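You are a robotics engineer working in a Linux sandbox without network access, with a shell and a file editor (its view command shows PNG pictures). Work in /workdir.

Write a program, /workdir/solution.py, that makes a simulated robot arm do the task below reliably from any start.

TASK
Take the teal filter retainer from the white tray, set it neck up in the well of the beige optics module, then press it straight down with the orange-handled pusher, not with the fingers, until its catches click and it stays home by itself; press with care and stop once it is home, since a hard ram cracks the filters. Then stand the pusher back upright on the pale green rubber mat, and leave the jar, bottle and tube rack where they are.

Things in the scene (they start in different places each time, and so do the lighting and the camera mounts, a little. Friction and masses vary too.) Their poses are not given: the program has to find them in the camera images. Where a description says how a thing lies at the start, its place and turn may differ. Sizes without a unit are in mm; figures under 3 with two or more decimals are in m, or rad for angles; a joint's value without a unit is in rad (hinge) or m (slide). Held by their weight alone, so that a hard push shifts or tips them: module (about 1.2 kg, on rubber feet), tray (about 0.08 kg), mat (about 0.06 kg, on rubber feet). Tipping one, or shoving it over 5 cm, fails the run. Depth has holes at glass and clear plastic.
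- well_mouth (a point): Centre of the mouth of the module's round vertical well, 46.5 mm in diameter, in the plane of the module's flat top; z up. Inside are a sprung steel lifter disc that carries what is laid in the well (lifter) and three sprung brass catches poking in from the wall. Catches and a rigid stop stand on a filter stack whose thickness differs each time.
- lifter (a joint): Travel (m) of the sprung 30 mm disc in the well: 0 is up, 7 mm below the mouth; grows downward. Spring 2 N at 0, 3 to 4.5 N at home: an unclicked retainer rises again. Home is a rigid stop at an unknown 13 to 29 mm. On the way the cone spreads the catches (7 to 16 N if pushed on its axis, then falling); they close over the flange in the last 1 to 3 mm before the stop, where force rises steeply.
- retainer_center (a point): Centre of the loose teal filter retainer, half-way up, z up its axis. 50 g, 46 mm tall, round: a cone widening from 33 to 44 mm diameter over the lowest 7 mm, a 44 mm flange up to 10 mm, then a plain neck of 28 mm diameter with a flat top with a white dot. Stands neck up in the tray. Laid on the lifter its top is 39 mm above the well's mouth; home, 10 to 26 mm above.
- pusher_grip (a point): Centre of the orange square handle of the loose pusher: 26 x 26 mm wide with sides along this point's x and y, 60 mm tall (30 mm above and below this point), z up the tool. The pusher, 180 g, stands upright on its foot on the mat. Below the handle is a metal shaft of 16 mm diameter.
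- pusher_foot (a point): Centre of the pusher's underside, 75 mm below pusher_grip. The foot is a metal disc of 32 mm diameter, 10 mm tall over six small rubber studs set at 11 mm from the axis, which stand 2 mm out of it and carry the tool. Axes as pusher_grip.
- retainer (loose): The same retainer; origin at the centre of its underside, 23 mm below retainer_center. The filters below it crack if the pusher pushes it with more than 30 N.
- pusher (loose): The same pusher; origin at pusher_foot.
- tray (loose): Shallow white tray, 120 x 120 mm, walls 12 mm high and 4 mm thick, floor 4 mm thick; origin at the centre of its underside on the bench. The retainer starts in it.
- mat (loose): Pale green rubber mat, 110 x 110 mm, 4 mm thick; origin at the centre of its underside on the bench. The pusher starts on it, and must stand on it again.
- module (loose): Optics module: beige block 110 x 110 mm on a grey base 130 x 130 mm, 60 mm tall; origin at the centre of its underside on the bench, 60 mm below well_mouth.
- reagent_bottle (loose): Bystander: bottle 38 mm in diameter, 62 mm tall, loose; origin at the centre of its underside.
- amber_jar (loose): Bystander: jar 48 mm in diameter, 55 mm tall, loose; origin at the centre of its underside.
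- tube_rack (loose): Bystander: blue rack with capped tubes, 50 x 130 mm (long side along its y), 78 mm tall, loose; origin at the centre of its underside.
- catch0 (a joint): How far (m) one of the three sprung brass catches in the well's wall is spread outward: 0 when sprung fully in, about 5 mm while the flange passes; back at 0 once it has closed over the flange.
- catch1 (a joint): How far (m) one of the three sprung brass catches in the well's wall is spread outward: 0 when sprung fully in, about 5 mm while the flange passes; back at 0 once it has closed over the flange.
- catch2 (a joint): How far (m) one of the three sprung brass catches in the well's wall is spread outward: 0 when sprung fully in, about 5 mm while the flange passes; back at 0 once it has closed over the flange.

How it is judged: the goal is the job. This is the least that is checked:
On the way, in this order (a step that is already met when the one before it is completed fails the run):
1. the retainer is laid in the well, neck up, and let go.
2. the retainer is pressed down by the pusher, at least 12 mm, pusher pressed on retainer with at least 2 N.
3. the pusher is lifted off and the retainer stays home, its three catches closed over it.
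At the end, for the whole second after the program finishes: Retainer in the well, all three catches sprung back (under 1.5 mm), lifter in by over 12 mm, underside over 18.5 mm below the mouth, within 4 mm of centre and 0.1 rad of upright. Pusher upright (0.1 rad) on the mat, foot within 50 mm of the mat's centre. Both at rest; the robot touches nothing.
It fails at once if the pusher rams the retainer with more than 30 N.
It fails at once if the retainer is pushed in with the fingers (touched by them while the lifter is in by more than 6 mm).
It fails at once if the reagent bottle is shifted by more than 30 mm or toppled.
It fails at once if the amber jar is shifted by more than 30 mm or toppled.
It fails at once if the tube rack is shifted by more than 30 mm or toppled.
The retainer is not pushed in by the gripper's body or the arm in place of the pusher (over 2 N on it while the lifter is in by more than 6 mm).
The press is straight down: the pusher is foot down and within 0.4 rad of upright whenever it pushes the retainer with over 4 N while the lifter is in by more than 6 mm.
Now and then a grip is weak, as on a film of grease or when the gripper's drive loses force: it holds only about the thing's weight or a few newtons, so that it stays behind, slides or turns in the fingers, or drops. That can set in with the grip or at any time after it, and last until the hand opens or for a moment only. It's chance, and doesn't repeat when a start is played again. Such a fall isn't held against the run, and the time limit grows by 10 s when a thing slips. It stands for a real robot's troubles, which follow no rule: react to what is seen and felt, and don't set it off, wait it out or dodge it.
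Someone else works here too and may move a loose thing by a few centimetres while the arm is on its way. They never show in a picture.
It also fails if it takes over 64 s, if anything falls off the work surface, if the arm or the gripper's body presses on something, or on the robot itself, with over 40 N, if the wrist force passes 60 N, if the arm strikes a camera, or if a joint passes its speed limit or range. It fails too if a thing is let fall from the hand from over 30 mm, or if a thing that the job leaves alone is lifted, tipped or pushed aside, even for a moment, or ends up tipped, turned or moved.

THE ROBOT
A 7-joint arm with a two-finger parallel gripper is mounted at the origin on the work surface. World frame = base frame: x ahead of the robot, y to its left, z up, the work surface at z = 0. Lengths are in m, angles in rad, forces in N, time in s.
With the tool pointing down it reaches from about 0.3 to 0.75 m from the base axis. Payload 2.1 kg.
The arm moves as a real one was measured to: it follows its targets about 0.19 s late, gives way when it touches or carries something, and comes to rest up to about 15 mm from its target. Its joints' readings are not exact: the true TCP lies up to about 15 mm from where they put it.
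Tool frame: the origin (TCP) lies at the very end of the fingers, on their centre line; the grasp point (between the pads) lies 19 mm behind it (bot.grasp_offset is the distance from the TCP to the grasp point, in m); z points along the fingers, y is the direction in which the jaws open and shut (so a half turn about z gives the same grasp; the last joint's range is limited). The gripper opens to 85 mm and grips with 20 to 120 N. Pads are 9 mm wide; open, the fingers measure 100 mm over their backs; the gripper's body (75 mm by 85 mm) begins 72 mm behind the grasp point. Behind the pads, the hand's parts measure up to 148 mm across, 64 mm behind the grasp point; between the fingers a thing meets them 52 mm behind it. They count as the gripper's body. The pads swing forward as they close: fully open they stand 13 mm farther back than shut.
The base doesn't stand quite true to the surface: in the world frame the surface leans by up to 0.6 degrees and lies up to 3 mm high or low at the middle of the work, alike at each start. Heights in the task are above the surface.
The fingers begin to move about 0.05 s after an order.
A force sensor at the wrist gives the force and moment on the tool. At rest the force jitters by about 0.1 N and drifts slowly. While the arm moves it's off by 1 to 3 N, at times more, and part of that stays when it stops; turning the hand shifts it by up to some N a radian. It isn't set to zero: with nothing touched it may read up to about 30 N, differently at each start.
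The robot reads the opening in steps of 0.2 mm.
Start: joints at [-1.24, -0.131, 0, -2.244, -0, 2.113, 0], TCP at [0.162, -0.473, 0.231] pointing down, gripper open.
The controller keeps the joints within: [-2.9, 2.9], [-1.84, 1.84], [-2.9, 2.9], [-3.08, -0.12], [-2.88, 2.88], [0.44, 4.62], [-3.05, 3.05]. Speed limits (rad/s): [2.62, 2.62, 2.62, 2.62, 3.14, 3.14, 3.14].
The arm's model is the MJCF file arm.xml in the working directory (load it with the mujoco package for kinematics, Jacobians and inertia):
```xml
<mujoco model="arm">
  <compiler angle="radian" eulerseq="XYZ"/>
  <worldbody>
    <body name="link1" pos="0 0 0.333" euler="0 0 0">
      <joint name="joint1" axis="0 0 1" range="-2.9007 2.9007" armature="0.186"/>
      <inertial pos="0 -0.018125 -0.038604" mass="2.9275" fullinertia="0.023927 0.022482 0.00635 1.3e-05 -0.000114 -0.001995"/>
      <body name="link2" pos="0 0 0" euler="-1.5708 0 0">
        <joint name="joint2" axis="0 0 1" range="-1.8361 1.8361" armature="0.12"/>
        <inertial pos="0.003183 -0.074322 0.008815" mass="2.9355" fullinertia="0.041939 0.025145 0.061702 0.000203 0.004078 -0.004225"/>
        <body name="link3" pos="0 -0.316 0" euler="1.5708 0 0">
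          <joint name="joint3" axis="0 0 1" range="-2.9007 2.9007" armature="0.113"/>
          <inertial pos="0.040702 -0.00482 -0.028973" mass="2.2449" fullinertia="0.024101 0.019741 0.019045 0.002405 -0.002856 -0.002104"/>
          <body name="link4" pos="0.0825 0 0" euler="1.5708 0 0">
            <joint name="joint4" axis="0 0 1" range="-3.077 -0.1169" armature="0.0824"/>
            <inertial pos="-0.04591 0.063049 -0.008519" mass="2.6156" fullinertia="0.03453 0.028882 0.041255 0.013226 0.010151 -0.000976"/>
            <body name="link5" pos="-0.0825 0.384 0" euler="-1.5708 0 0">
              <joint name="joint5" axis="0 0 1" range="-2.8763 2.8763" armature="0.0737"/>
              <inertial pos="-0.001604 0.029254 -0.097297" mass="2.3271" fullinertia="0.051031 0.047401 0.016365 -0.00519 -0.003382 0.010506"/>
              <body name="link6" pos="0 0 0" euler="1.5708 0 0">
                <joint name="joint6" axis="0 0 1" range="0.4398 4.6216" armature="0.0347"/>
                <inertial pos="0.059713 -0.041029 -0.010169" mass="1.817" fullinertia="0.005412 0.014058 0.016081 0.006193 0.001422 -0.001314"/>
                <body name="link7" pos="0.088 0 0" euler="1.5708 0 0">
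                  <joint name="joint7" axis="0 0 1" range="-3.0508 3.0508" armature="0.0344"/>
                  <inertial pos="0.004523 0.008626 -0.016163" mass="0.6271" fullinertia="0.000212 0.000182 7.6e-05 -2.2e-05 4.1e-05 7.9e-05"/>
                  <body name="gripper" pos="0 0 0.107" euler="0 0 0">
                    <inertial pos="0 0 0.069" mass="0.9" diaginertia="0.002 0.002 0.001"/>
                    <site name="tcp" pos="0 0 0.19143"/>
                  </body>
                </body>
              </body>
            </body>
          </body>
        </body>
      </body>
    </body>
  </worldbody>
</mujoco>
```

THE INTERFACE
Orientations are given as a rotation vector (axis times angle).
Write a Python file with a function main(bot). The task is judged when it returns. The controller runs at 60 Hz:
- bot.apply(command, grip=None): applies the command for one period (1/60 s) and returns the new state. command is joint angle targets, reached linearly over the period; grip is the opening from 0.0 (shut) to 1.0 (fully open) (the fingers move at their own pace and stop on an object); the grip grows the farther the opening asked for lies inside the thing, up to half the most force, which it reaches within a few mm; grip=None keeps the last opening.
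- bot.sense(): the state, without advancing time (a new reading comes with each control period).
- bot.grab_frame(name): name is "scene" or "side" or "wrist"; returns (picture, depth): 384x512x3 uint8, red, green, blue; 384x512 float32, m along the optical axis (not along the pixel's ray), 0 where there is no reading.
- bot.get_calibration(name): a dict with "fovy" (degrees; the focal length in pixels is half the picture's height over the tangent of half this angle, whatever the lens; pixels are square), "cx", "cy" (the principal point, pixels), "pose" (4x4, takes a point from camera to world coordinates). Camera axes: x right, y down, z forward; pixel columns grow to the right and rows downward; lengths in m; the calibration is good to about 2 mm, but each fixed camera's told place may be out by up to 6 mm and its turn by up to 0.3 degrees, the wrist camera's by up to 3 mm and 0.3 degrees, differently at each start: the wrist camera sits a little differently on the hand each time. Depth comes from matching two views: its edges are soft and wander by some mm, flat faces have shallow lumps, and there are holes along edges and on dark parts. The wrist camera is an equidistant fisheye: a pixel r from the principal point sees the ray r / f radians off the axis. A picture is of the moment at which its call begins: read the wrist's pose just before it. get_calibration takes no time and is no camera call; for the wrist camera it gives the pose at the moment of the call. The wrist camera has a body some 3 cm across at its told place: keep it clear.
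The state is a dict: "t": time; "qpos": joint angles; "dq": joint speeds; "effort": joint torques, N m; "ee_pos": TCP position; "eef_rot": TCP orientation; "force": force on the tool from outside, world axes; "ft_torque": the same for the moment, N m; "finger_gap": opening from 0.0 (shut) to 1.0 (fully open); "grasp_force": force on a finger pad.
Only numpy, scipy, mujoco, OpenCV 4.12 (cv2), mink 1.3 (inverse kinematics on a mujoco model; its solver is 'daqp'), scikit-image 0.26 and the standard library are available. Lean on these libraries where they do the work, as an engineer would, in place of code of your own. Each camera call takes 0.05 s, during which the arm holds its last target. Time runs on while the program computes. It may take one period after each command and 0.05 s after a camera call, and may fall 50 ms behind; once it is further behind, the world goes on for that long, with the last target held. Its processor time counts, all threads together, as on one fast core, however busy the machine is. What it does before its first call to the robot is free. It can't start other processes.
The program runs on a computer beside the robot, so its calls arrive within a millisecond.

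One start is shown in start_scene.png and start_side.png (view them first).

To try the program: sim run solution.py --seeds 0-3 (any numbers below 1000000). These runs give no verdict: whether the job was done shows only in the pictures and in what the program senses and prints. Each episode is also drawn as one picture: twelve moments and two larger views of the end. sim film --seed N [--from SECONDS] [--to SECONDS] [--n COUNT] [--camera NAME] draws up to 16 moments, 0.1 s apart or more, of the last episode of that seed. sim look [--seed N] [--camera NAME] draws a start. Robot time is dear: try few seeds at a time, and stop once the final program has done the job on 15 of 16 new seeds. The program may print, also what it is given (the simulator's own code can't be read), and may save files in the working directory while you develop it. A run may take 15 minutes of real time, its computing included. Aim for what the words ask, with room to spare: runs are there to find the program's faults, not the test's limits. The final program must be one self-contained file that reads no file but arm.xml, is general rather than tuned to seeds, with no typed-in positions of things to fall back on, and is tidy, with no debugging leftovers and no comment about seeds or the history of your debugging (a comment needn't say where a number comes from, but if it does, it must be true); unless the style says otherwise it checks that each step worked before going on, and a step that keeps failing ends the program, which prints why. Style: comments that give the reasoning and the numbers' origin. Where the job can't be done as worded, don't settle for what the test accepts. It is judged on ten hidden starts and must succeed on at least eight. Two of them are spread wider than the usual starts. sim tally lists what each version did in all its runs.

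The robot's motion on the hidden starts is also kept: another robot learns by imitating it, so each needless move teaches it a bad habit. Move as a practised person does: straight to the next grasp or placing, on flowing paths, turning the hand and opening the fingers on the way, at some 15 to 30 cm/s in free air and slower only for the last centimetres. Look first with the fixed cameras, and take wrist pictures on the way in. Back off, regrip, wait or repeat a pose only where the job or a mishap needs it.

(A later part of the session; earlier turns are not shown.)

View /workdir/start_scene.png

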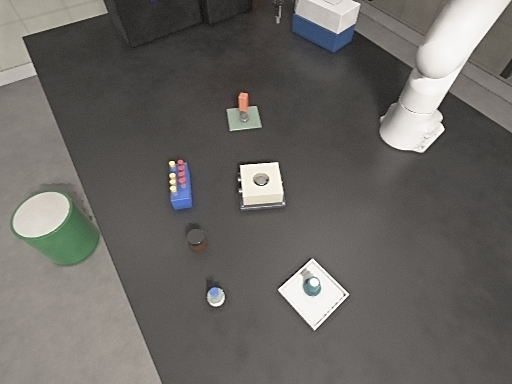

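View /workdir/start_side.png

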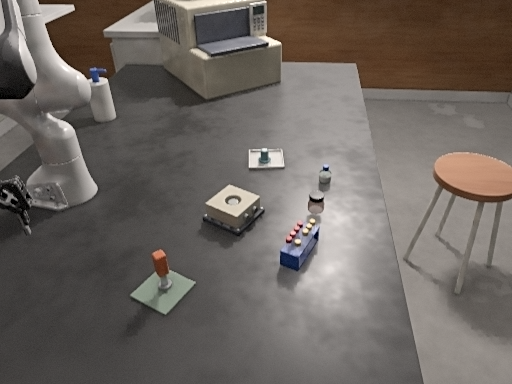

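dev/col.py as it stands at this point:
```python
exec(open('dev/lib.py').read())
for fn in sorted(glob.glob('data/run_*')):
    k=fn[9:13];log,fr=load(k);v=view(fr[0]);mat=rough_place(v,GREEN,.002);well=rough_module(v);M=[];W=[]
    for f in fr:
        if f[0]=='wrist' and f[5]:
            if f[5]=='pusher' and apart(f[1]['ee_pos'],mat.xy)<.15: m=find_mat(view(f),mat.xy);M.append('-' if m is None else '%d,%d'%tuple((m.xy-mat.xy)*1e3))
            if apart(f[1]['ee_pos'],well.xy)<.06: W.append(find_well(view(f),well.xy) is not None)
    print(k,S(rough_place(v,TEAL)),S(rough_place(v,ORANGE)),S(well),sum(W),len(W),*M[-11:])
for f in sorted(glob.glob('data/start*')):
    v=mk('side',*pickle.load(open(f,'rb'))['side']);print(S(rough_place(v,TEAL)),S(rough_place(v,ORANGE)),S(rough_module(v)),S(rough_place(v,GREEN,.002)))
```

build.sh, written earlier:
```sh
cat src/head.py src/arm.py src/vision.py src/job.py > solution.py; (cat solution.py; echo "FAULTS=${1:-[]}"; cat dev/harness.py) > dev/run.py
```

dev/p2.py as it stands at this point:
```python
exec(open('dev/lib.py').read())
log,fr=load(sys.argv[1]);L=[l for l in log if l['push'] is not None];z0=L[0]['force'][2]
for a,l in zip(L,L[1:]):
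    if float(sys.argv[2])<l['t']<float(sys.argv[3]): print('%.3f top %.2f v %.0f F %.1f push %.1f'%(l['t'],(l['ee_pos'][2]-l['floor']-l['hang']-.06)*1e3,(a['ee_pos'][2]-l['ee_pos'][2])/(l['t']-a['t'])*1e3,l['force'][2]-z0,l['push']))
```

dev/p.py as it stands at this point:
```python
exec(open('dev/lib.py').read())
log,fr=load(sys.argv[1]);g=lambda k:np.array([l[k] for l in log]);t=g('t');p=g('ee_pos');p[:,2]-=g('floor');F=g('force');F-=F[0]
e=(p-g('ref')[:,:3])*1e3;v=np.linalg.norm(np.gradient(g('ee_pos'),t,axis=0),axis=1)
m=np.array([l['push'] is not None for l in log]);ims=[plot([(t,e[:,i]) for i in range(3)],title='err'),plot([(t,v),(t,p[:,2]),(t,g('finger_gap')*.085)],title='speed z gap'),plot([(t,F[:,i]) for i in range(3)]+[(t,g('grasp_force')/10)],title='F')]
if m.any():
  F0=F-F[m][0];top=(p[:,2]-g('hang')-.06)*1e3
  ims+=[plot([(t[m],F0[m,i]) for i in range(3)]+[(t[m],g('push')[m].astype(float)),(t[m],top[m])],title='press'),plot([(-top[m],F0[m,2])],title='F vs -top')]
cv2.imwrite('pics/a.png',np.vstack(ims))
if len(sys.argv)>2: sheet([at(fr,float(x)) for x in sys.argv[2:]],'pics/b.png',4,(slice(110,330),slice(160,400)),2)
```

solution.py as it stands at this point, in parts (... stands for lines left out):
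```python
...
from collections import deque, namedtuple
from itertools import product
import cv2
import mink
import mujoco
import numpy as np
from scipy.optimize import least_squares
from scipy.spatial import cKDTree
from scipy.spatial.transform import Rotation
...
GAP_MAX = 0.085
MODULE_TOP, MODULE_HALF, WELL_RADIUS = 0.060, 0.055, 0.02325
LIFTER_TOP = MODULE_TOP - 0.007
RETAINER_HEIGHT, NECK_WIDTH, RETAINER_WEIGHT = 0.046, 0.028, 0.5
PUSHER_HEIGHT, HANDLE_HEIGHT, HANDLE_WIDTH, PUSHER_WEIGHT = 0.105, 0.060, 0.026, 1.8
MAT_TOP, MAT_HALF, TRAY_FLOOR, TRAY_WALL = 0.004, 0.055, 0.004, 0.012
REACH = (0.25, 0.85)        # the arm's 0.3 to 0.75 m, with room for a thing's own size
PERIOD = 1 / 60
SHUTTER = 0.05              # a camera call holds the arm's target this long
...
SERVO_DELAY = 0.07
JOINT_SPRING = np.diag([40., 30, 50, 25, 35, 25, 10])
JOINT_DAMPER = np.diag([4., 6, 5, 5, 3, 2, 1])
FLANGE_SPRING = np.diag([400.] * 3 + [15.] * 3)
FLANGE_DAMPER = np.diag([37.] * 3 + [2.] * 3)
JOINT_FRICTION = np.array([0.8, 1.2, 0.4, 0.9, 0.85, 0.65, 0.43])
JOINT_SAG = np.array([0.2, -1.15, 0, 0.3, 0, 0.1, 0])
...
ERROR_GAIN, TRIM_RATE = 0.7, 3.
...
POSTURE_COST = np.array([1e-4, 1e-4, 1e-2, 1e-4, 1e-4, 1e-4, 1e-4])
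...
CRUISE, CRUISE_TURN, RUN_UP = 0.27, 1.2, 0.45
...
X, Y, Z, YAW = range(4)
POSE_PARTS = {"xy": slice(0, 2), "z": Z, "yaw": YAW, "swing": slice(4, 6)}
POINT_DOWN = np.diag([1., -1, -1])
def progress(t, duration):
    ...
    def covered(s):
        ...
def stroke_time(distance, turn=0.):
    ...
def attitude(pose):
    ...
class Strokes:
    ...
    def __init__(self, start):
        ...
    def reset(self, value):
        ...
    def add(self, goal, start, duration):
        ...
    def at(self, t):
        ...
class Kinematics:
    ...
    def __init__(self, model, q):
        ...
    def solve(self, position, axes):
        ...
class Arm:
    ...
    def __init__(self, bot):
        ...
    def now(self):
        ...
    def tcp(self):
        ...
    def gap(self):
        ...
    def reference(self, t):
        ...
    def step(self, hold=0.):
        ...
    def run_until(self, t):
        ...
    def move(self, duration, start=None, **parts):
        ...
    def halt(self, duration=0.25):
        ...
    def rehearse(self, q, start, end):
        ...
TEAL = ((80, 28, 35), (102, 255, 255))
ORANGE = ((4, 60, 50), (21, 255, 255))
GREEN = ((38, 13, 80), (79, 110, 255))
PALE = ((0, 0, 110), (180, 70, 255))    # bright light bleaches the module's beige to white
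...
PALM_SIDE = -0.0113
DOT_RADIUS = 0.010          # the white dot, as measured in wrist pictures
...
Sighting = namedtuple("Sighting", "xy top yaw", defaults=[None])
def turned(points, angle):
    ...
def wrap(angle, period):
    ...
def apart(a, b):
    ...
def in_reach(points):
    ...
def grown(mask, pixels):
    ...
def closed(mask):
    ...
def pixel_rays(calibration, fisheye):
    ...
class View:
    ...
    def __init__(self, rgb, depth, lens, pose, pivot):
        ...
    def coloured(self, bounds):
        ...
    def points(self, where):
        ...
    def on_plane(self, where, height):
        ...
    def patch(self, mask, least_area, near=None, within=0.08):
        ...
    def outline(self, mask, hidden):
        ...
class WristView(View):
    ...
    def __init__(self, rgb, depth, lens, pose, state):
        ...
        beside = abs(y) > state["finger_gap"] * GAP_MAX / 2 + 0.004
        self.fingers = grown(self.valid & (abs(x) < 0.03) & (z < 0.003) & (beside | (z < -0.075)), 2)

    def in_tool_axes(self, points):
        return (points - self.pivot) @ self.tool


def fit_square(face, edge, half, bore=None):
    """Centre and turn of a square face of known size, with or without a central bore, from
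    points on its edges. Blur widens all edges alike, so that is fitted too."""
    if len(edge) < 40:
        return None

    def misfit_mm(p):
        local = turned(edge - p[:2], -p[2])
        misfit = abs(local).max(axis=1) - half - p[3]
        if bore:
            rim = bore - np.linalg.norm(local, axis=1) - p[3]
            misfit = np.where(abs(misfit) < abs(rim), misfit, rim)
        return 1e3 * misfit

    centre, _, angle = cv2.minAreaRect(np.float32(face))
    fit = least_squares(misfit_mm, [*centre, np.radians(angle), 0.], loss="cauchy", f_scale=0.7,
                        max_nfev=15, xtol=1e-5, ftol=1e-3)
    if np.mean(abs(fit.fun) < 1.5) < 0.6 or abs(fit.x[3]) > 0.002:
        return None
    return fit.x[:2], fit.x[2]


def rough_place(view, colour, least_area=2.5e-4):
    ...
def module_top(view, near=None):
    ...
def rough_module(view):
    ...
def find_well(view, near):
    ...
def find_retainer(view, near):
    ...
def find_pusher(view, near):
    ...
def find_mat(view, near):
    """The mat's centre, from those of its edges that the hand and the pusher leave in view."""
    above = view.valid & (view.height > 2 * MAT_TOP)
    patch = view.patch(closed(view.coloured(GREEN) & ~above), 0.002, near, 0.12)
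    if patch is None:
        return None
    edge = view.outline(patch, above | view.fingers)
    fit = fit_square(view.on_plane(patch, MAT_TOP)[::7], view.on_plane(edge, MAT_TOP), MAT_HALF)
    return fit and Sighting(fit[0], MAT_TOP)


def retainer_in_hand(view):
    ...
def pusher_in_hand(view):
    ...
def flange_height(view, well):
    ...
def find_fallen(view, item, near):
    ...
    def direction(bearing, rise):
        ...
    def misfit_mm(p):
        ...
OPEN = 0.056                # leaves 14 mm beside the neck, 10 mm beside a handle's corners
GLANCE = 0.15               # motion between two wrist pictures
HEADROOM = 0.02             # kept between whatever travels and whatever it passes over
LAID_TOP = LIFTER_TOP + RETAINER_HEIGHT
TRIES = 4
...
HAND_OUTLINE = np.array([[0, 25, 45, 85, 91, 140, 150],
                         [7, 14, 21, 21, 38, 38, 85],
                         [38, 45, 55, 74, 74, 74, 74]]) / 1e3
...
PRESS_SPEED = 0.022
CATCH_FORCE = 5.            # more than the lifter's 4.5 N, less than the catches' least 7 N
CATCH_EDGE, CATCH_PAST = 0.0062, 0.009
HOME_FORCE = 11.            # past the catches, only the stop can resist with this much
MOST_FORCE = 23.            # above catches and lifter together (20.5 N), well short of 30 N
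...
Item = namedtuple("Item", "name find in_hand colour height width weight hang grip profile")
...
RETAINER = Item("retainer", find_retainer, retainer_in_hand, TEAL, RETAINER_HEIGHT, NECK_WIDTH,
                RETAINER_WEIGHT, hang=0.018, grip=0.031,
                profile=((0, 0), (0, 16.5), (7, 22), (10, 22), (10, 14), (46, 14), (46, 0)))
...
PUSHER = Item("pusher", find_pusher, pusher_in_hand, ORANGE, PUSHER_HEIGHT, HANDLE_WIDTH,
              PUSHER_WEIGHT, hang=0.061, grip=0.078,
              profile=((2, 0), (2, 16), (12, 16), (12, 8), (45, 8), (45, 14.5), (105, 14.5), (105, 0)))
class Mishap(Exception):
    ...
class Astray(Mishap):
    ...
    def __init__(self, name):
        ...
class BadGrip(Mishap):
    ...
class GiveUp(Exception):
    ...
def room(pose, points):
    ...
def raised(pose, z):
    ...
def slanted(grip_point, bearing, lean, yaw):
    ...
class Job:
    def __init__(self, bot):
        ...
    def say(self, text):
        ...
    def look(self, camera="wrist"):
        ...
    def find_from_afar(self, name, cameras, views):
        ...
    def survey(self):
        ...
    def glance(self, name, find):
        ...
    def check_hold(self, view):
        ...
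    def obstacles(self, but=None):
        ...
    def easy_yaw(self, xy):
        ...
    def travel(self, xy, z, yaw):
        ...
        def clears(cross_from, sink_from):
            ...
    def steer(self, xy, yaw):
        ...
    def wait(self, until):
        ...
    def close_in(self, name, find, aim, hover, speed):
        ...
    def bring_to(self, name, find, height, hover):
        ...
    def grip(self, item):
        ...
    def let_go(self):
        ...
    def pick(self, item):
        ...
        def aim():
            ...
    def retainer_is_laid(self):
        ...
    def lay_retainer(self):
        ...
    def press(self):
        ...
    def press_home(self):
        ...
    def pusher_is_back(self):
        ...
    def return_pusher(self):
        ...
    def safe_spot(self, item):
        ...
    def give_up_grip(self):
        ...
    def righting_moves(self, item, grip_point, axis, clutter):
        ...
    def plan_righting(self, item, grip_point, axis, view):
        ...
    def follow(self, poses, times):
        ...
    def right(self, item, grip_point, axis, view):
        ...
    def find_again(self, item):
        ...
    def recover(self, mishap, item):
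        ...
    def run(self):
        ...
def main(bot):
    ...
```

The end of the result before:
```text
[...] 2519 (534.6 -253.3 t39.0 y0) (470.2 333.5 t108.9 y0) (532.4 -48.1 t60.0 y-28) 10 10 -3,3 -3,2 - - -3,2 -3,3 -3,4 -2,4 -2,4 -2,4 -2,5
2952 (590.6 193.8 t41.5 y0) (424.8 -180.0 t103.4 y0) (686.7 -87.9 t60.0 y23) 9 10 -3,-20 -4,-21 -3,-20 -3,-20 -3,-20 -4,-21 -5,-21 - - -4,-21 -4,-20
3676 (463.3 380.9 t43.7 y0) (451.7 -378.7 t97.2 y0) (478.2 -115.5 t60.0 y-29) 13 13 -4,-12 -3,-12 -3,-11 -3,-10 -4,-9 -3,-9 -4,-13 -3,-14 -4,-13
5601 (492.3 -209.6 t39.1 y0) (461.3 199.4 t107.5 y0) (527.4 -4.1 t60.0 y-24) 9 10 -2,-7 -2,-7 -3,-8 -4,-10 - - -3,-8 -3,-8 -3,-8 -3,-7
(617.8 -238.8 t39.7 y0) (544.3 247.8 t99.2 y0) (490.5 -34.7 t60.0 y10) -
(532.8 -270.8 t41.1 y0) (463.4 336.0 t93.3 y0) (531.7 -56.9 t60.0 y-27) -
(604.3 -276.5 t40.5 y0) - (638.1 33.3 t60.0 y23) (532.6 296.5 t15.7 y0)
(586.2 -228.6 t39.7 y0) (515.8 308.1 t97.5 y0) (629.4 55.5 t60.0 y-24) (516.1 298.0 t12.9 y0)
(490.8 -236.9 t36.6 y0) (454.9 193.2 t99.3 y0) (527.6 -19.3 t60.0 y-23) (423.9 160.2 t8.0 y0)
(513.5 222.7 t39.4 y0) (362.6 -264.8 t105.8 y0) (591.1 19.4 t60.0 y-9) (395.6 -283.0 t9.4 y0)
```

```bash
cd /workdir; cat > dev/m.py <<'E'
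exec(open('dev/lib.py').read())
_ls=least_squares
def least_squares(*a,**k):
    r=_ls(*a,**k);globals()['LAST']=(r,a[1]);return r
ims=[]
for k in('1064','0139','1238','2952','1552'):
    log,fr=load(k);mat=rough_place(view(fr[0]),GREEN,.002)
    for f in fr:
        if f[0]=='wrist' and f[5]=='pusher' and apart(f[1]['ee_pos'],mat.xy)<.15:
            v=view(f)
            if find_mat(v,mat.xy) is None:
                r,g=LAST;print(k,f[1]['t'],r.x,np.array(g),np.mean(abs(r.fun)<1.5),r.nfev)
                above=v.valid&(v.height>.008);p=v.patch(closed(v.coloured(GREEN)&~above),.002,mat.xy,.12);im=f[3][...,::-1].copy()
                if p is not None: im[v.outline(p,above|v.fingers)]=(0,0,255)
                ims.append(im)
cv2.imwrite('pics/a.png',np.vstack([np.hstack(ims[i:i+4]) for i in(0,4,8)]))
E
python dev/m.py
```

View /workdir/pics/a.png

```text
1064 10.6833 [ 0.52   -0.2773  0.5125  0.0027] [ 0.5206 -0.277   0.5117  0.    ] 0.873015873015873 10
1064 10.9 [ 0.5209 -0.2772  0.5138  0.0026] [ 0.521  -0.2773  0.5156  0.    ] 0.9459459459459459 9
1064 24.2833 [ 0.52   -0.2772  0.5116  0.0026] [ 0.5206 -0.2766  0.5082  0.    ] 0.8659217877094972 11
1064 24.5 [ 0.5207 -0.2773  0.5095  0.0026] [ 0.5207 -0.2773  0.511   0.    ] 0.9144385026737968 10
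0139 9.5333 [0.5217 0.3089 1.2287 0.0003] [0.5201 0.3054 1.2407 0.    ] 1.0 12
0139 14.0333 [0.5217 0.3089 1.2287 0.0003] [0.5201 0.3054 1.2407 0.    ] 1.0 12
1238 9.9667 [ 0.4671  0.3807  0.1086 -0.0062] [0.4802 0.3838 0.1085 0.    ] 0.848 14
1238 13.9333 [ 0.464   0.3841  0.1074 -0.003 ] [0.4838 0.3868 0.1028 0.    ] 0.8861788617886179 15
2952 25.95 [ 0.425  -0.1816  1.4231  0.0021] [ 0.4249 -0.1816  1.4251  0.    ] 0.9831460674157303 9
2952 30.5167 [ 0.4253 -0.1816  1.4248  0.002 ] [ 0.4256 -0.1813  1.4264  0.    ] 0.9831460674157303 11
1552 32.7083 [ 0.4268  0.2097  1.4193 -0.0265] [0.4204 0.2047 1.0392 0.    ] 0.1717171717171717 15
1552 41.0083 [ 0.4268  0.2097  1.4193 -0.0265] [0.4204 0.2047 1.0392 0.    ] 0.1717171717171717 15
1552 41.225 [ 0.4364  0.227   0.3131 -0.0161] [0.4289 0.2181 0.3175 0.    ] 1.0 15
```

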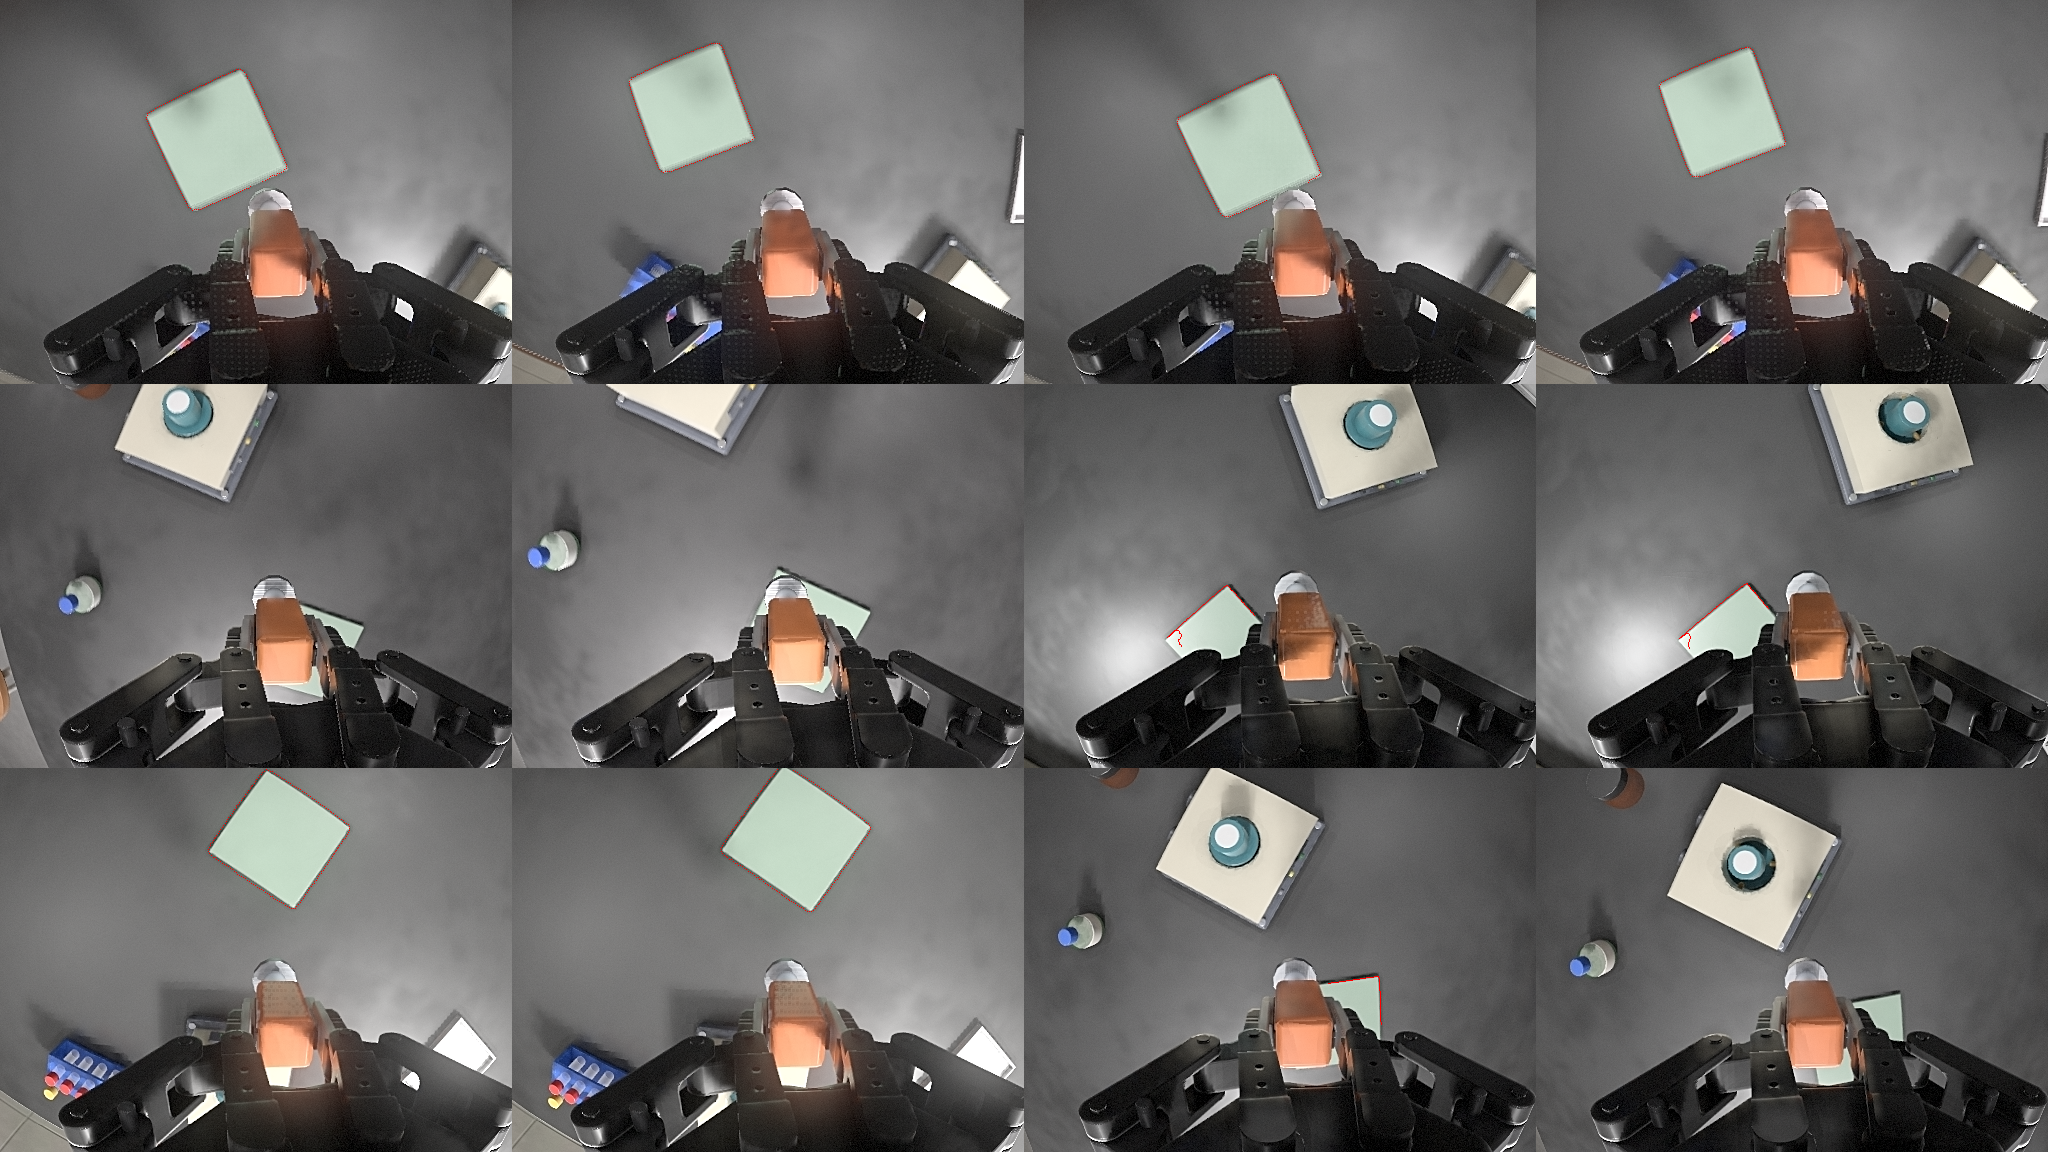

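```bash
cd /workdir; python - <<'E'
s=open('src/vision.py').read()
def rep(a,b):
    global s
    assert a in s,a
    s=s.replace(a,b)
rep("half, bore=None):","half, bore=None, blur=0.002):")
rep("Blur widens all edges alike, so that is fitted too.","Blur widens all edges alike, so that is fitted too, up to `blur`.")
rep("abs(fit.x[3]) > 0.002","abs(fit.x[3]) > blur")
rep('''    patch = view.patch(closed(view.coloured(GREEN) & ~above), 0.002, near, 0.12)
''','''    bleached = view.coloured(PALE) & view.valid & (view.height > 0.7 * MAT_TOP)
    patch = view.patch(closed((view.coloured(GREEN) | bleached) & ~above), 0.002, near, 0.12)
''')
rep("view.on_plane(edge, MAT_TOP), MAT_HALF)","view.on_plane(edge, MAT_TOP),\n                     MAT_HALF, blur=0.004)")
open('src/vision.py','w').write(s)
E
sh build.sh; OMP_NUM_THREADS=1 python dev/col.py | head -16 | cut -c1-5,85-; awk 'length>100{print FILENAME": "FNR": "length}' solution.py; sed -n '/^# The job/,$p' solution.py
```

```text
0118 15 -13,-15 -13,-14 -13,-14 -13,-14 -14,-15 -13,-16 -13,-15
0139 1,-16 -1,-16 -1,-18 -2,-19 - - -2,-17 -1,-16 -1,-16
0672 ,-10 -7,-10 -7,-11 -7,-12 -7,-13 -8,-12 -8,-11 -7,-10 -7,-10
1064 -18 -1,-18 -1,-16 -1,-16 -1,-16 -1,-18 -1,-18 -1,-17 -1,-16 -1,-16
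1087 ,-19 -11,-20 -11,-20 -11,-20 -10,-19 -10,-18 -10,-19 -10,-19 -10,-20 -10,-20
1238 -9 1,-9 1,-10 0,-12 1,-15 0,-13 1,-12 1,-11 1,-10 1,-10
1261 
1552 6,-17 -4,-11 -4,-11 -4,-12 -5,-13 - - - -4,-12 -4,-11 -4,-11
1967 3 -1,3 -2,2 -3,1 - - -2,2 -2,2 -2,3
2261  -8,0 -8,0 -9,-1 -10,-2 -9,-1 -9,0 -8,0
2370 ,-19 -2,-19 -2,-19 -2,-19 -2,-19 -3,-19 -4,-20 -3,-20 -3,-19
2502 -12 -5,-12 -5,-13 -6,-13 -6,-13 -5,-12 -6,-13 -6,-13 -5,-13
2519 -3,3 -2,2 - - -3,2 -3,3 -3,4 -2,4 -2,4 -2,5 -2,5
2952 ,-20 -4,-21 -3,-20 -3,-20 -3,-20 -4,-21 -5,-21 -4,-21 -4,-21 -4,-21 -4,-20
3676 -4,-12 -3,-12 -3,-11 -3,-10 -4,-9 -3,-9 -4,-13 -3,-14 -4,-13
5601 ,-7 -2,-7 -3,-8 -4,-10 - - -3,-8 -3,-8 -3,-8 -3,-7
solution.py: 199: 101
solution.py: 347: 105
solution.py: 374: 101
solution.py: 446: 106
solution.py: 545: 103
solution.py: 549: 111
solution.py: 592: 103
solution.py: 619: 102
solution.py: 739: 104
solution.py: 757: 102
solution.py: 758: 102
solution.py: 785: 101
solution.py: 806: 108
solution.py: 920: 102
solution.py: 929: 103
solution.py: 944: 103
solution.py: 1001: 105
solution.py: 1003: 101
solution.py: 1047: 114
solution.py: 1135: 102
# The job
# ---------------------------------------------------------------------------------------
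OPEN = 0.056                # leaves 14 mm beside the neck, 10 mm beside a handle's corners
GLANCE = 0.15               # motion between two wrist pictures
HEADROOM = 0.02             # kept between whatever travels and whatever it passes over
LAID_TOP = LIFTER_TOP + RETAINER_HEIGHT
TRIES = 4
# The hand's half-sizes along tool x and y, by distance behind the fingertips: pads, links,
# body and wrist camera, from the task description and the hand's own depth picture.
HAND_OUTLINE = np.array([[0, 25, 45, 85, 91, 140, 150],
                         [7, 14, 21, 21, 38, 38, 85],
                         [38, 45, 55, 74, 74, 74, 74]]) / 1e3

# The press. Logged presses show the catches resisting evenly for about 6.5 mm, letting go
# over the next 3 mm, and the stop coming 3 mm after that.
PRESS_SPEED = 0.022
CATCH_FORCE = 5.            # more than the lifter's 4.5 N, less than the catches' least 7 N
CATCH_EDGE, CATCH_PAST = 0.0062, 0.009
HOME_FORCE = 11.            # past the catches, only the stop can resist with this much
MOST_FORCE = 23.            # above catches and lifter together (20.5 N), well short of 30 N

# hang: how far the underside is carried below the fingertips. grip: how far up the axis a
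# fallen one is gripped. profile: corners of its outline as (height, radius) in mm.
Item = namedtuple("Item", "name find in_hand colour height width weight hang grip profile")
# The fingertips stay 8 mm above the flange, and so 11 mm above the module at the well.
RETAINER = Item("retainer", find_retainer, retainer_in_hand, TEAL, RETAINER_HEIGHT, NECK_WIDTH,
                RETAINER_WEIGHT, hang=0.018, grip=0.031,
                profile=((0, 0), (0, 16.5), (7, 22), (10, 22), (10, 14), (46, 14), (46, 0)))
# The pads lie wholly on the handle, whose top stays 27 mm short of the hand.
PUSHER = Item("pusher", find_pusher, pusher_in_hand, ORANGE, PUSHER_HEIGHT, HANDLE_WIDTH,
              PUSHER_WEIGHT, hang=0.061, grip=0.078,
              profile=((2, 0), (2, 16), (12, 16), (12, 8), (45, 8), (45, 14.5), (105, 14.5), (105, 0)))


class Mishap(Exception):
    """A step did not work, and may be tried again."""


class Astray(Mishap):
    """Something is not where it was last seen."""

    def __init__(self, name):
        super().__init__(f"the {name} is not where it was last seen")
        self.name = name


class BadGrip(Mishap):
    """What is held has to be gripped afresh."""


class GiveUp(Exception):
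    """The job cannot be finished."""


def room(pose, points):
    """The gap between the open hand in a pose and the nearest of some points on things' tops."""
    x, y, z = ((np.vstack([points, points * [1, 1, 0.5]]) - pose[:3]) @ attitude(pose)).T
    behind, half_x, half_y = HAND_OUTLINE
    return np.max([abs(x) - np.interp(-z, behind, half_x), abs(y) - np.interp(-z, behind, half_y), z],
                  axis=0).min()


def raised(pose, z):
    return np.r_[pose[:2], z, pose[3:]]


def slanted(grip_point, bearing, lean, yaw):
    """The pose that has a point 10 mm behind the fingertips, the hand leaning to `bearing`."""
    toward = np.array([np.cos(bearing), np.sin(bearing)])
    tcp = grip_point - 0.010 * np.r_[np.sin(lean) * toward, np.cos(lean)]
    return np.r_[tcp, yaw, lean * turned(toward, np.pi / 2)]


class Job:
    def __init__(self, bot):
        self.bot = bot
        self.lenses = {name: pixel_rays(bot.get_calibration(name), name == "wrist")
                       for name in ("scene", "side", "wrist")}
        self.arm = Arm(bot)
        self.seen = {}              # the latest sighting of retainer, pusher, well and mat
        self.bystanders = None      # points on the tops of the other things
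        self.first_rest = {}        # where each thing was first picked up
        self.held = None
        self.hang = 0.
        self.offset = np.zeros(2)   # from the TCP to the held thing's axis, at zero yaw
        self.rest = None            # where the held thing last stood
        self.misses = 0             # pictures in a row that did not show it upright
        self.presses = 0

    def say(self, text):
        print(f"{self.arm.now:5.1f} s  {text}")

    # -- Looking ------------------------------------------------------------------------

    def look(self, camera="wrist"):
        arm = self.arm
        arm.step(hold=SHUTTER)
        state, pose = self.bot.sense(), self.bot.get_calibration(camera)["pose"]
        rgb, depth = self.bot.grab_frame(camera)
        arm.state = self.bot.sense()
        if camera != "wrist":
            return View(rgb, depth, self.lenses[camera], pose, np.array([np.mean(REACH), 0, 0]))
        view = WristView(rgb, depth, self.lenses[camera], pose, state)
        arm.bench.add(view.bench, arm.now, 0.5)
        return view

    def find_from_afar(self, name, cameras, views):
        """Asks the cameras in turn; `views` keeps their pictures for further questions."""
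        find = {"retainer": lambda view: rough_place(view, TEAL),
                "pusher": lambda view: rough_place(view, ORANGE),
                "mat": lambda view: rough_place(view, GREEN, 0.002),
                "well": rough_module}[name]
        for camera in cameras:
            if camera not in views:
                views[camera] = self.look(camera)
            sighting = find(views[camera])
            if sighting:
                self.seen[name] = sighting
                return True
        return False

    def survey(self):
        views = {}
        for name in ("retainer", "pusher", "well", "mat"):
            if not self.find_from_afar(name, ("scene", "side"), views):
                raise GiveUp(f"the fixed cameras do not show the {name}")
        for item, floor in ((RETAINER, TRAY_FLOOR), (PUSHER, MAT_TOP)):
            self.seen[item.name] = Sighting(self.seen[item.name].xy, floor + item.height)
        # Depth smears edges along the rays, so the rims of things are left out, and with
        # them the only things over 90 mm tall: the pusher and the robot.
        view = views["scene"]
        points = view.points(view.valid & ~grown(view.valid & (view.height < 0.02), 1)
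                             & ~grown(view.valid & (view.height > 0.09), 5))
        for name, radius in (("retainer", 0.035), ("pusher", 0.035), ("well", 0.085)):
            points = points[apart(points, self.seen[name].xy) > radius]
        self.bystanders = points[in_reach(points)]

    def glance(self, name, find):
        """One wrist picture: checks what is held, and updates where `name` is."""
        view = self.look()
        if self.held:
            self.check_hold(view)
        near = self.seen[name].xy
        sighting = find(view, near) if apart(view.pivot, near) < 0.15 else None
        if sighting:
            self.seen[name] = sighting
        return sighting

    def check_hold(self, view):
        """Measures how the held thing hangs. If it has crept down in the air, the path is
        raised to match; if it has stayed behind or turned, it needs a new grip."""
        arm, item = self.arm, self.held
        top = item.in_hand(view)
        self.misses = 0 if top is not None else self.misses + 1
        if self.misses > 1:
            raise BadGrip(f"the {item.name} no longer hangs upright in the fingers")
        if top is None:
            return
        # The pads centre both things alike, so the neck's y holds for the handle too.
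        self.offset = np.where(np.isnan(top[:2]), self.offset, top[:2] * [1, -1])
        slide = item.height + top[Z] - self.hang
        if abs(slide) < 0.001:
            return
        self.hang += slide
        if self.hang > item.height - 0.003:
            raise BadGrip(f"the {item.name} slipped from the pads")
        if self.hang > item.hang + 0.004 and abs(view.pivot[Z] - self.hang - self.rest[Z]) < 0.003:
            raise BadGrip(f"the {item.name} stayed behind")
        if slide > 0.003:
            self.say(f"the {item.name} slid {slide * 1e3:.0f} mm in the fingers")
        arm.move(stroke_time(slide), z=arm.path.goal[Z] + slide)

    # -- Getting about ------------------------------------------------------------------

    def obstacles(self, but=None):
        """Points on top of everything that stands on the bench."""
        well = self.seen["well"]
        grid = (np.indices((9, 9)).reshape(2, -1).T / 4 - 1) * MODULE_HALF
        parts = [self.bystanders, np.c_[well.xy + turned(grid, well.yaw), np.full(len(grid), well.top)]]
        for item in (RETAINER, PUSHER):
            if item not in (self.held, but):
                parts.append([[*self.seen[item.name].xy, self.seen[item.name].top]])
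        return np.vstack(parts)

    def easy_yaw(self, xy):
        """The yaw that the hand has at xy if the wrist does not turn on the way."""
        pose = self.arm.path.goal
        return pose[YAW] + np.arctan2(xy[Y], xy[X]) - np.arctan2(pose[Y], pose[X])

    def travel(self, xy, z, yaw):
        """Plans one arc to xy that ends at height z, or higher if things there need it.
        Rising, crossing and sinking overlap as far as the things under the path allow."""
        arm = self.arm
        start = arm.path.goal.copy()
        distance, turn = apart(xy, start), abs(yaw - start[YAW])
        shares, points = np.linspace(0, 1, 40), self.obstacles()
        under = cKDTree(points[:, :2]).query_ball_point(np.linspace(start[:2], xy, len(shares)), 0.06)
        needed = np.array([points[i, Z].max(initial=TRAY_WALL) for i in under]) + HEADROOM + self.hang
        z = max(z, needed[-1])
        crest = max(needed.max() + 0.003, z, start[Z])
        rise, cross = stroke_time(crest - start[Z]), stroke_time(distance, turn)
        sink = max(1.3 * stroke_time(crest - z), cross / 2)
        across = progress(shares * cross, cross)
        under_way = (across * distance > 0.003) | (across * turn > 0.1)

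        def clears(cross_from, sink_from):
            t = cross_from + shares * cross
            height = (start[Z] + (crest - start[Z]) * progress(t, rise)
                      - (crest - z) * progress(t - sink_from, sink))
            return np.all(height[under_way] > np.interp(across, shares, needed)[under_way] - 0.005)

        cross_from = next((t for t in np.arange(0, rise, 0.03) if clears(t, rise + cross)), rise)
        arrival = cross_from + cross
        sink_from = next((t for t in np.arange(max(arrival - sink, 0), arrival, 0.03)
                          if clears(cross_from, t)), arrival)
        arm.move(rise, z=crest)
        arm.move(cross, arm.now + cross_from, xy=xy, yaw=yaw)
        arm.move(sink, arm.now + sink_from, z=z)

    def steer(self, xy, yaw):
        """Bends the path towards a fresh aim."""
        arm = self.arm
        shift, turn = apart(xy, arm.path.goal), yaw - arm.path.goal[YAW]
        if shift > 0.0003 or abs(turn) > 0.04:
            arm.move(max(stroke_time(shift, turn), min(0.5, arm.path.end - arm.now)), xy=xy, yaw=yaw)

    def wait(self, until):
        """Runs on, all the while feeling that a held thing is still between the pads."""
        while self.arm.now < until:
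            self.arm.step()
            if self.held and self.arm.gap < self.held.width - 0.006:
                raise BadGrip(f"the {self.held.name} slipped from the pads")

    def close_in(self, name, find, aim, hover, speed):
        """Travels to `hover` above the xy, z and yaw given by aim() and flows on into the
        last descent, at a mean `speed`. Wrist pictures of `name` steer all the way."""
        arm = self.arm
        xy, z, yaw = aim()
        self.travel(xy, z + hover, yaw)
        last_seen = -np.inf
        while True:
            if (self.held or apart(arm.tcp, xy) < 0.2) and self.glance(name, find):
                last_seen = arm.now
                xy, z, yaw = aim()
                self.steer(xy, yaw)
            lined_up = next(t for t in np.arange(arm.now, max(arm.now, arm.path.end) + 0.1, 0.05) if np.all(
                abs(arm.path.at(t) - arm.path.goal) < [0.004, 0.004, 0.03, 0.1, 0.05, 0.05]))
            # In its first 0.3 s the descent covers less than the hover height.
            if arm.now - last_seen < 0.7 and lined_up - 0.3 < arm.now + GLANCE:
                break
            if arm.now > arm.path.end + 0.6:
                raise Astray(name)
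            self.wait(arm.now + GLANCE)

        z = aim()[1]
        drop = arm.path.goal[Z] - z
        arm.move(max(drop / speed, stroke_time(drop)), max(arm.now, lined_up - 0.3), z=z)
        finish = arm.path.end
        while arm.now + GLANCE < finish - 0.3:
            self.wait(arm.now + GLANCE)
            if self.glance(name, find):
                xy, _, yaw = aim()
                if apart(xy, arm.path.goal) > 0.008:
                    raise Astray(name)
                self.steer(xy, yaw)

    def bring_to(self, name, find, height, hover):
        """Brings the held thing's underside down to `height` over the middle of `name`."""
        yaw = self.easy_yaw(self.seen[name].xy)
        self.close_in(name, find, lambda: (self.seen[name].xy - turned(self.offset, yaw),
                                           height + self.hang, yaw), hover, speed=0.04)
        self.wait(self.arm.path.end)

    # -- Gripping -----------------------------------------------------------------------

    def grip(self, item):
        """Closes the fingers as the hand comes to rest, and checks what they hold."""
        arm = self.arm
        arm.run_until(arm.path.end - 0.1)
        arm.opening = item.width - 0.012    # far enough inside for the full grip
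< truncated lines 317-341 >
...=lambda yaw: abs(yaw - easy)
                  + 100 * max(0., 0.025 - room(np.r_[xy, z, yaw, 0, 0], neighbours)))

        def aim():
            nonlocal yaw
            xy, top, faces = self.seen[item.name]
            if faces is not None:
                yaw += wrap(faces - yaw, np.pi / 2)
            return xy - turned(self.offset, yaw), top - item.height + item.hang, yaw

        if apart(arm.path.goal, xy) < 0.008 and self.glance(item.name, item.find):
            # After a slip it still stands between the fingers: no need to back off.
            yaw = arm.path.goal[YAW]
            xy, z, yaw = aim()
            self.steer(xy, yaw)
            arm.move(1.3 * stroke_time(z - arm.path.goal[Z]), z=z)
        else:
            self.close_in(item.name, item.find, aim, item.height - item.hang + 0.03, speed=0.07)
        xy, top, _ = self.seen[item.name]
        self.hang, self.rest = item.hang, np.r_[xy, top - item.height]
        self.first_rest.setdefault(item.name, self.rest)
        self.grip(item)

    # -- The three steps ----------------------------------------------------------------

    def retainer_is_laid(self):
        xy, top, _ = self.seen["retainer"]
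        return apart(xy, self.seen["well"].xy) < 0.004 and abs(top - LAID_TOP) < 0.004

    def lay_retainer(self):
        arm = self.arm
        if not self.held:
            if self.retainer_is_laid():
                return
            self.pick(RETAINER)
        self.bring_to("well", find_well, LIFTER_TOP, hover=0.035)
        if arm.tcp[Z] - arm.path.goal[Z] > 0.004:
            raise Mishap("the retainer did not go into the well")
        self.let_go()
        if not (self.glance("retainer", find_retainer) and self.retainer_is_laid()):
            raise Mishap("the retainer does not sit on the lifter")

    def press(self):
        """Pushes down until the stop is felt.

        The arm is a 5.5 kg mass on a soft spring. Left to itself it would lunge into the
        stop when the catches let go, at about twice their force, and the servo's delay is
        too long to brake once that is felt. So the push is taken off ahead of time, from
        where the catches were first met. The gains were tuned on a model of that lunge."""
        arm = self.arm
        zero, deadline = np.mean(arm.recent_forces), arm.now + 10.
        effort, caught, heights = 3.5, None, deque([np.inf], maxlen=9)
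        self.presses += 1
        try:
            while True:
                force, foot, speed = arm.state["force"][Z] - zero, arm.tcp[Z] - self.hang, arm.sinking
                if caught is None and force > CATCH_FORCE:
                    caught = foot
                advance = -np.inf if caught is None else caught - foot
                if advance < 0.003 and force < CATCH_FORCE - 2:     # only a bump
                    caught = None
                heights.append(foot)
                # If a press has failed, the feel of the click is not trusted again.
                clicked = advance > CATCH_PAST and self.presses == 1
                if force > MOST_FORCE or clicked and force > HOME_FORCE and heights[0] - foot < 0.0005:
                    return
                if foot < MODULE_TOP + 0.006:       # home is at least 10 mm above the mouth
                    self.presses -= 1
                    raise BadGrip("the pusher slid up in the fingers")
                if arm.now > deadline:
                    raise Mishap("the press met no stop")

                rate = (600 if caught is None else 1600) * (PRESS_SPEED - speed)
                effort += PERIOD * (min(rate, 15.) if force > 16 else rate)
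                effort = np.clip(effort, 0, MOST_FORCE + 7)
                at_edge = advance + SERVO_DELAY * speed > CATCH_EDGE or speed > 0.05
                relief = np.clip((speed - 0.003) / 0.019, 0, 1) if at_edge else 0.
                if relief:
                    effort = min(effort, force + 0.5)
                arm.push = effort - relief * max(effort - CATCH_FORCE, 0.) + 45 * (PRESS_SPEED - speed)
                arm.path.reset([*arm.path.goal[:2], arm.tcp[Z], *arm.path.goal[3:]])
                arm.step()
        finally:
            arm.push = None

    def press_home(self):
        arm = self.arm
        if not self.held:
            self.pick(PUSHER)
        self.bring_to("well", find_well, LAID_TOP + 0.001, hover=0.025)
        self.rest = np.r_[self.seen["well"].xy, LAID_TOP]
        self.press()
        self.rest[Z] = arm.tcp[Z] - self.hang
        # Unclicked, the retainer follows the pusher up until its flange is above the mouth.
        # Home, the flange stays at least 10 mm below it and the top at most 26 mm above.
        clear = LAID_TOP + HEADROOM + self.hang
        arm.move(stroke_time(clear - arm.path.goal[Z]), z=clear)
        arm.run_until(arm.now + 0.62 * (arm.path.end - arm.now))
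        flange = flange_height(self.look(), self.seen["well"].xy)
        if flange is None or flange > MODULE_TOP - 0.006 or self.rest[Z] > MODULE_TOP + 0.029:
            raise Mishap("the retainer did not stay home")
        self.seen["retainer"] = Sighting(self.seen["well"].xy, self.rest[Z])

    def pusher_is_back(self):
        xy, top, _ = self.seen["pusher"]
        return apart(xy, self.seen["mat"].xy) < 0.035 and abs(top - MAT_TOP - PUSHER_HEIGHT) < 0.003

    def return_pusher(self):
        arm = self.arm
        if not self.held and not self.pusher_is_back():
            self.pick(PUSHER)
        if self.held:
            # Aimed 1 mm low, so that the studs surely carry it when the fingers open.
            self.bring_to("mat", find_mat, MAT_TOP - 0.001, hover=0.03)
            self.let_go()
        clear = max(MAT_TOP + PUSHER_HEIGHT + 0.03, arm.path.goal[Z])
        arm.move(stroke_time(clear - arm.path.goal[Z]), z=clear)
        arm.run_until(arm.path.end)
        if not (self.glance("pusher", find_pusher) and self.pusher_is_back()):
            raise Mishap("the pusher does not stand on the mat")

    # -- Putting things right -----------------------------------------------------------

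    def safe_spot(self, item):
        """A place known to be flat and free: the middle of the mat, or the spot in the tray."""
        if item is PUSHER:
            return np.r_[self.seen["mat"].xy, MAT_TOP]
        return self.first_rest.get(item.name, np.r_[self.seen[item.name].xy, TRAY_FLOOR])

    def give_up_grip(self):
        """Opens the hand, first setting down whatever still hangs in it."""
        arm, item = self.arm, self.held
        top = item.in_hand(self.look())
        if top is not None:
            self.hang = item.height + top[Z]
        if arm.gap > arm.opening + 0.0006:      # the pads have not closed on nothing
            if apart(arm.path.goal, self.rest) > 0.012 and arm.tcp[Z] - self.hang > self.rest[Z] + 0.003:
                self.rest = self.safe_spot(item)
                self.travel(self.rest[:2], self.rest[Z] + self.hang + 0.03, self.easy_yaw(self.rest))
                arm.run_until(arm.path.end - 0.2)
            drop = arm.path.goal[Z] - self.hang - self.rest[Z]
            if drop > 0.002:
                arm.move(1.3 * stroke_time(drop), z=arm.path.goal[Z] - drop)
                arm.run_until(arm.path.end)
        self.let_go()
        # After a slide in the press, the hand has sunk too far to see the handle's top.
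        sunk = self.rest[Z] + item.hang - arm.path.goal[Z]
        if sunk > 0.003:
            arm.move(1.3 * stroke_time(sunk), z=arm.path.goal[Z] + sunk)
            arm.run_until(arm.path.end)

    def righting_moves(self, item, grip_point, axis, clutter):
        """Pairs of poses to take a fallen thing in and to put it down in, best first.

        Gripped with the hand leaning towards its top, it comes upright when the hand leans
        the other way. If something is in the way of that, it is first laid down elsewhere."""
        bearing, fall = np.arctan2(axis[Y], axis[X]), np.arccos(axis[Z])
        easy = np.arctan2(grip_point[Y], grip_point[X])
        yaws = sorted(easy + wrap(bearing + np.array([0, np.pi]) - easy, 2 * np.pi),
                      key=lambda yaw: abs(yaw - self.arm.path.goal[YAW]))
        turns = np.array([0, 1, -1, 2, -2, 3, -3, 4, -4]) * np.pi / 4
        spot = self.safe_spot(item) + [0, 0, item.grip]
        leans = [fall] if fall < 0.6 else [lean for lean in (0.8, 0.55, 0.4) if fall - lean < 1.25]
        for lean, yaw, turn in product(leans, yaws, turns):
            yield (slanted(grip_point, bearing, lean, yaw),
                   slanted(spot, bearing + turn, lean - fall, yaw + turn))
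        for turn, distance, way in product(turns, (0.05, 0.1), np.arange(8) * np.pi / 4):
            # 19 mm up, the neck's axis and the handle's are just clear of the bench.
            aside = np.r_[grip_point[:2] + turned(np.array([distance, 0]), way), 0.019]
            if (apart(clutter, aside).min() > 0.8 * item.height + 0.01
                    and room(slanted(aside, bearing + turn, 0.8, bearing + turn), clutter) > 0.015):
                for yaw in yaws:
                    yield slanted(grip_point, bearing, 0, yaw), slanted(aside, 0, 0, yaw + turn)

    def plan_righting(self, item, grip_point, axis, view):
        """The first righting move that keeps clear of the neighbours and that the joints
        allow, as poses and the time for each: above, take, lift, across, put."""
        arm = self.arm
        # What the wrist camera sees now adds the tray's walls and anything that has moved.
        seen = view.points(view.valid & ~grown(view.fingers, 8)
                           & ~grown(view.valid & (view.height < MAT_TOP + 0.003), 2))[::10]
        along = np.clip((seen - grip_point) @ axis, -item.grip, item.height - item.grip)
        seen = seen[(apart(seen, grip_point + np.outer(along, axis)) > 0.026) & (seen[:, Z] < MODULE_TOP + 0.005)]
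        clutter = np.vstack([self.obstacles(but=item), seen])
        here, lift = arm.path.goal, clutter[:, Z].max() + HEADROOM + item.grip
        for take, put in self.righting_moves(item, grip_point, axis, clutter):
            if room(take, clutter) < 0.002 or room(put, clutter) < 0.01:
                continue
            poses = [here, raised(take, here[Z]), take, raised(take, lift), raised(put, lift), put]
            q, times = arm.planned[-1][1], []
            for start, end in zip(poses, poses[1:]):
                q, duration = arm.rehearse(q, start, end)
                if q is None:
                    break
                times.append(max(duration, 1.3 * stroke_time(np.linalg.norm(end[:3] - start[:3]))))
            else:
                return poses[1:], times
        raise GiveUp(f"the {item.name} has fallen where the hand cannot stand it up")

    def follow(self, poses, times):
        """Runs through poses, rounding the corners a little."""
        arm = self.arm
        arm.step()
        for pose, duration in zip(poses, times):
            arm.path.add(pose, max(arm.now, arm.path.end - 0.2), duration)
        self.wait(arm.path.end)

    def right(self, item, grip_point, axis, view):
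        """Stands a fallen thing up, or lays it where that can be done."""
        arm = self.arm
        (above, take, *onward), times = self.plan_righting(item, grip_point, axis, view)
        self.follow([above], times)
        # Leaning shifts the joint readings' error, and a round thing may have rolled on.
        again = find_fallen(self.look(), item, grip_point)
        if again and np.linalg.norm(again[0] - grip_point) < 0.015 and again[1] @ axis > 0.95:
            shift = np.r_[again[0] - grip_point, 0, 0, 0]
            self.follow([take + shift], times[1:])
            try:
                self.grip(item)
                self.follow([onward[0] + shift, *onward[1:]], times[2:])
            except BadGrip as mishap:
                self.say(mishap)
                arm.halt()
                arm.run_until(arm.path.end)
            self.let_go()
            self.seen[item.name] = Sighting(arm.tcp[:2], item.height)
        # The fingers leave straight up; only above the thing does the hand straighten.
        start = arm.path.goal
        above = raised(start, max(start[Z], above[Z], item.height + 0.04))
        upright = np.r_[above[:4], 0, 0]
        _, duration = arm.rehearse(arm.planned[-1][1], above, upright)
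        self.follow([above, upright], [stroke_time(above[Z] - start[Z]), duration])

    def find_again(self, item):
        """Finds a thing that is not where it was meant to be, and sees that it stands."""
        arm = self.arm
        for _ in range(TRIES + 1):
            view = self.look()
            sighting = item.find(view, self.seen[item.name].xy)
            if sighting:
                self.seen[item.name] = sighting
                return
            if not self.find_from_afar(item.name, ("wrist", "scene", "side"), {"wrist": view}):
                # The hand may be hiding it from all three.
                arm.move(stroke_time(0.08), z=min(arm.path.goal[Z] + 0.08, 0.3))
                arm.run_until(arm.path.end)
                continue
            xy, top, _ = self.seen[item.name]
            self.travel(xy, max(top + 0.04, 0.11), self.easy_yaw(xy))
            arm.run_until(arm.path.end)
            view = self.look()
            fallen = not item.find(view, xy) and find_fallen(view, item, xy)
            if fallen:
                self.say(f"the {item.name} has fallen over")
                self.right(item, *fallen, view)
        raise GiveUp(f"the {item.name} cannot be found standing")

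    def recover(self, mishap, item):
        """Brings things to a state from which the step can start again."""
        self.arm.halt()
        self.arm.run_until(self.arm.path.end)
        if self.held and isinstance(mishap, BadGrip):
            self.give_up_grip()
        if not self.held:
            self.find_again(item)
        elif isinstance(mishap, Astray):
            self.find_from_afar(mishap.name, ("scene", "side", "wrist"), {})

    def run(self):
        self.survey()
        for step, item, outcome in ((self.lay_retainer, RETAINER, "the retainer is laid in the well"),
                                    (self.press_home, PUSHER, "the retainer stays home"),
                                    (self.return_pusher, PUSHER, "the pusher stands on the mat")):
            for attempt in range(1, TRIES + 1):
                try:
                    step()
                    break
                except Mishap as mishap:
                    if attempt == TRIES:
                        raise GiveUp(f"{TRIES} tries failed; the last time {mishap}") from None
                    self.say(mishap)
                    self.recover(mishap, item)
            self.say(outcome)


def main(bot):
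    job = Job(bot)
    try:
        job.run()
    except GiveUp as reason:
        job.say(f"stopping: {reason}")
        job.arm.halt()
        job.arm.run_until(job.arm.path.end)
```

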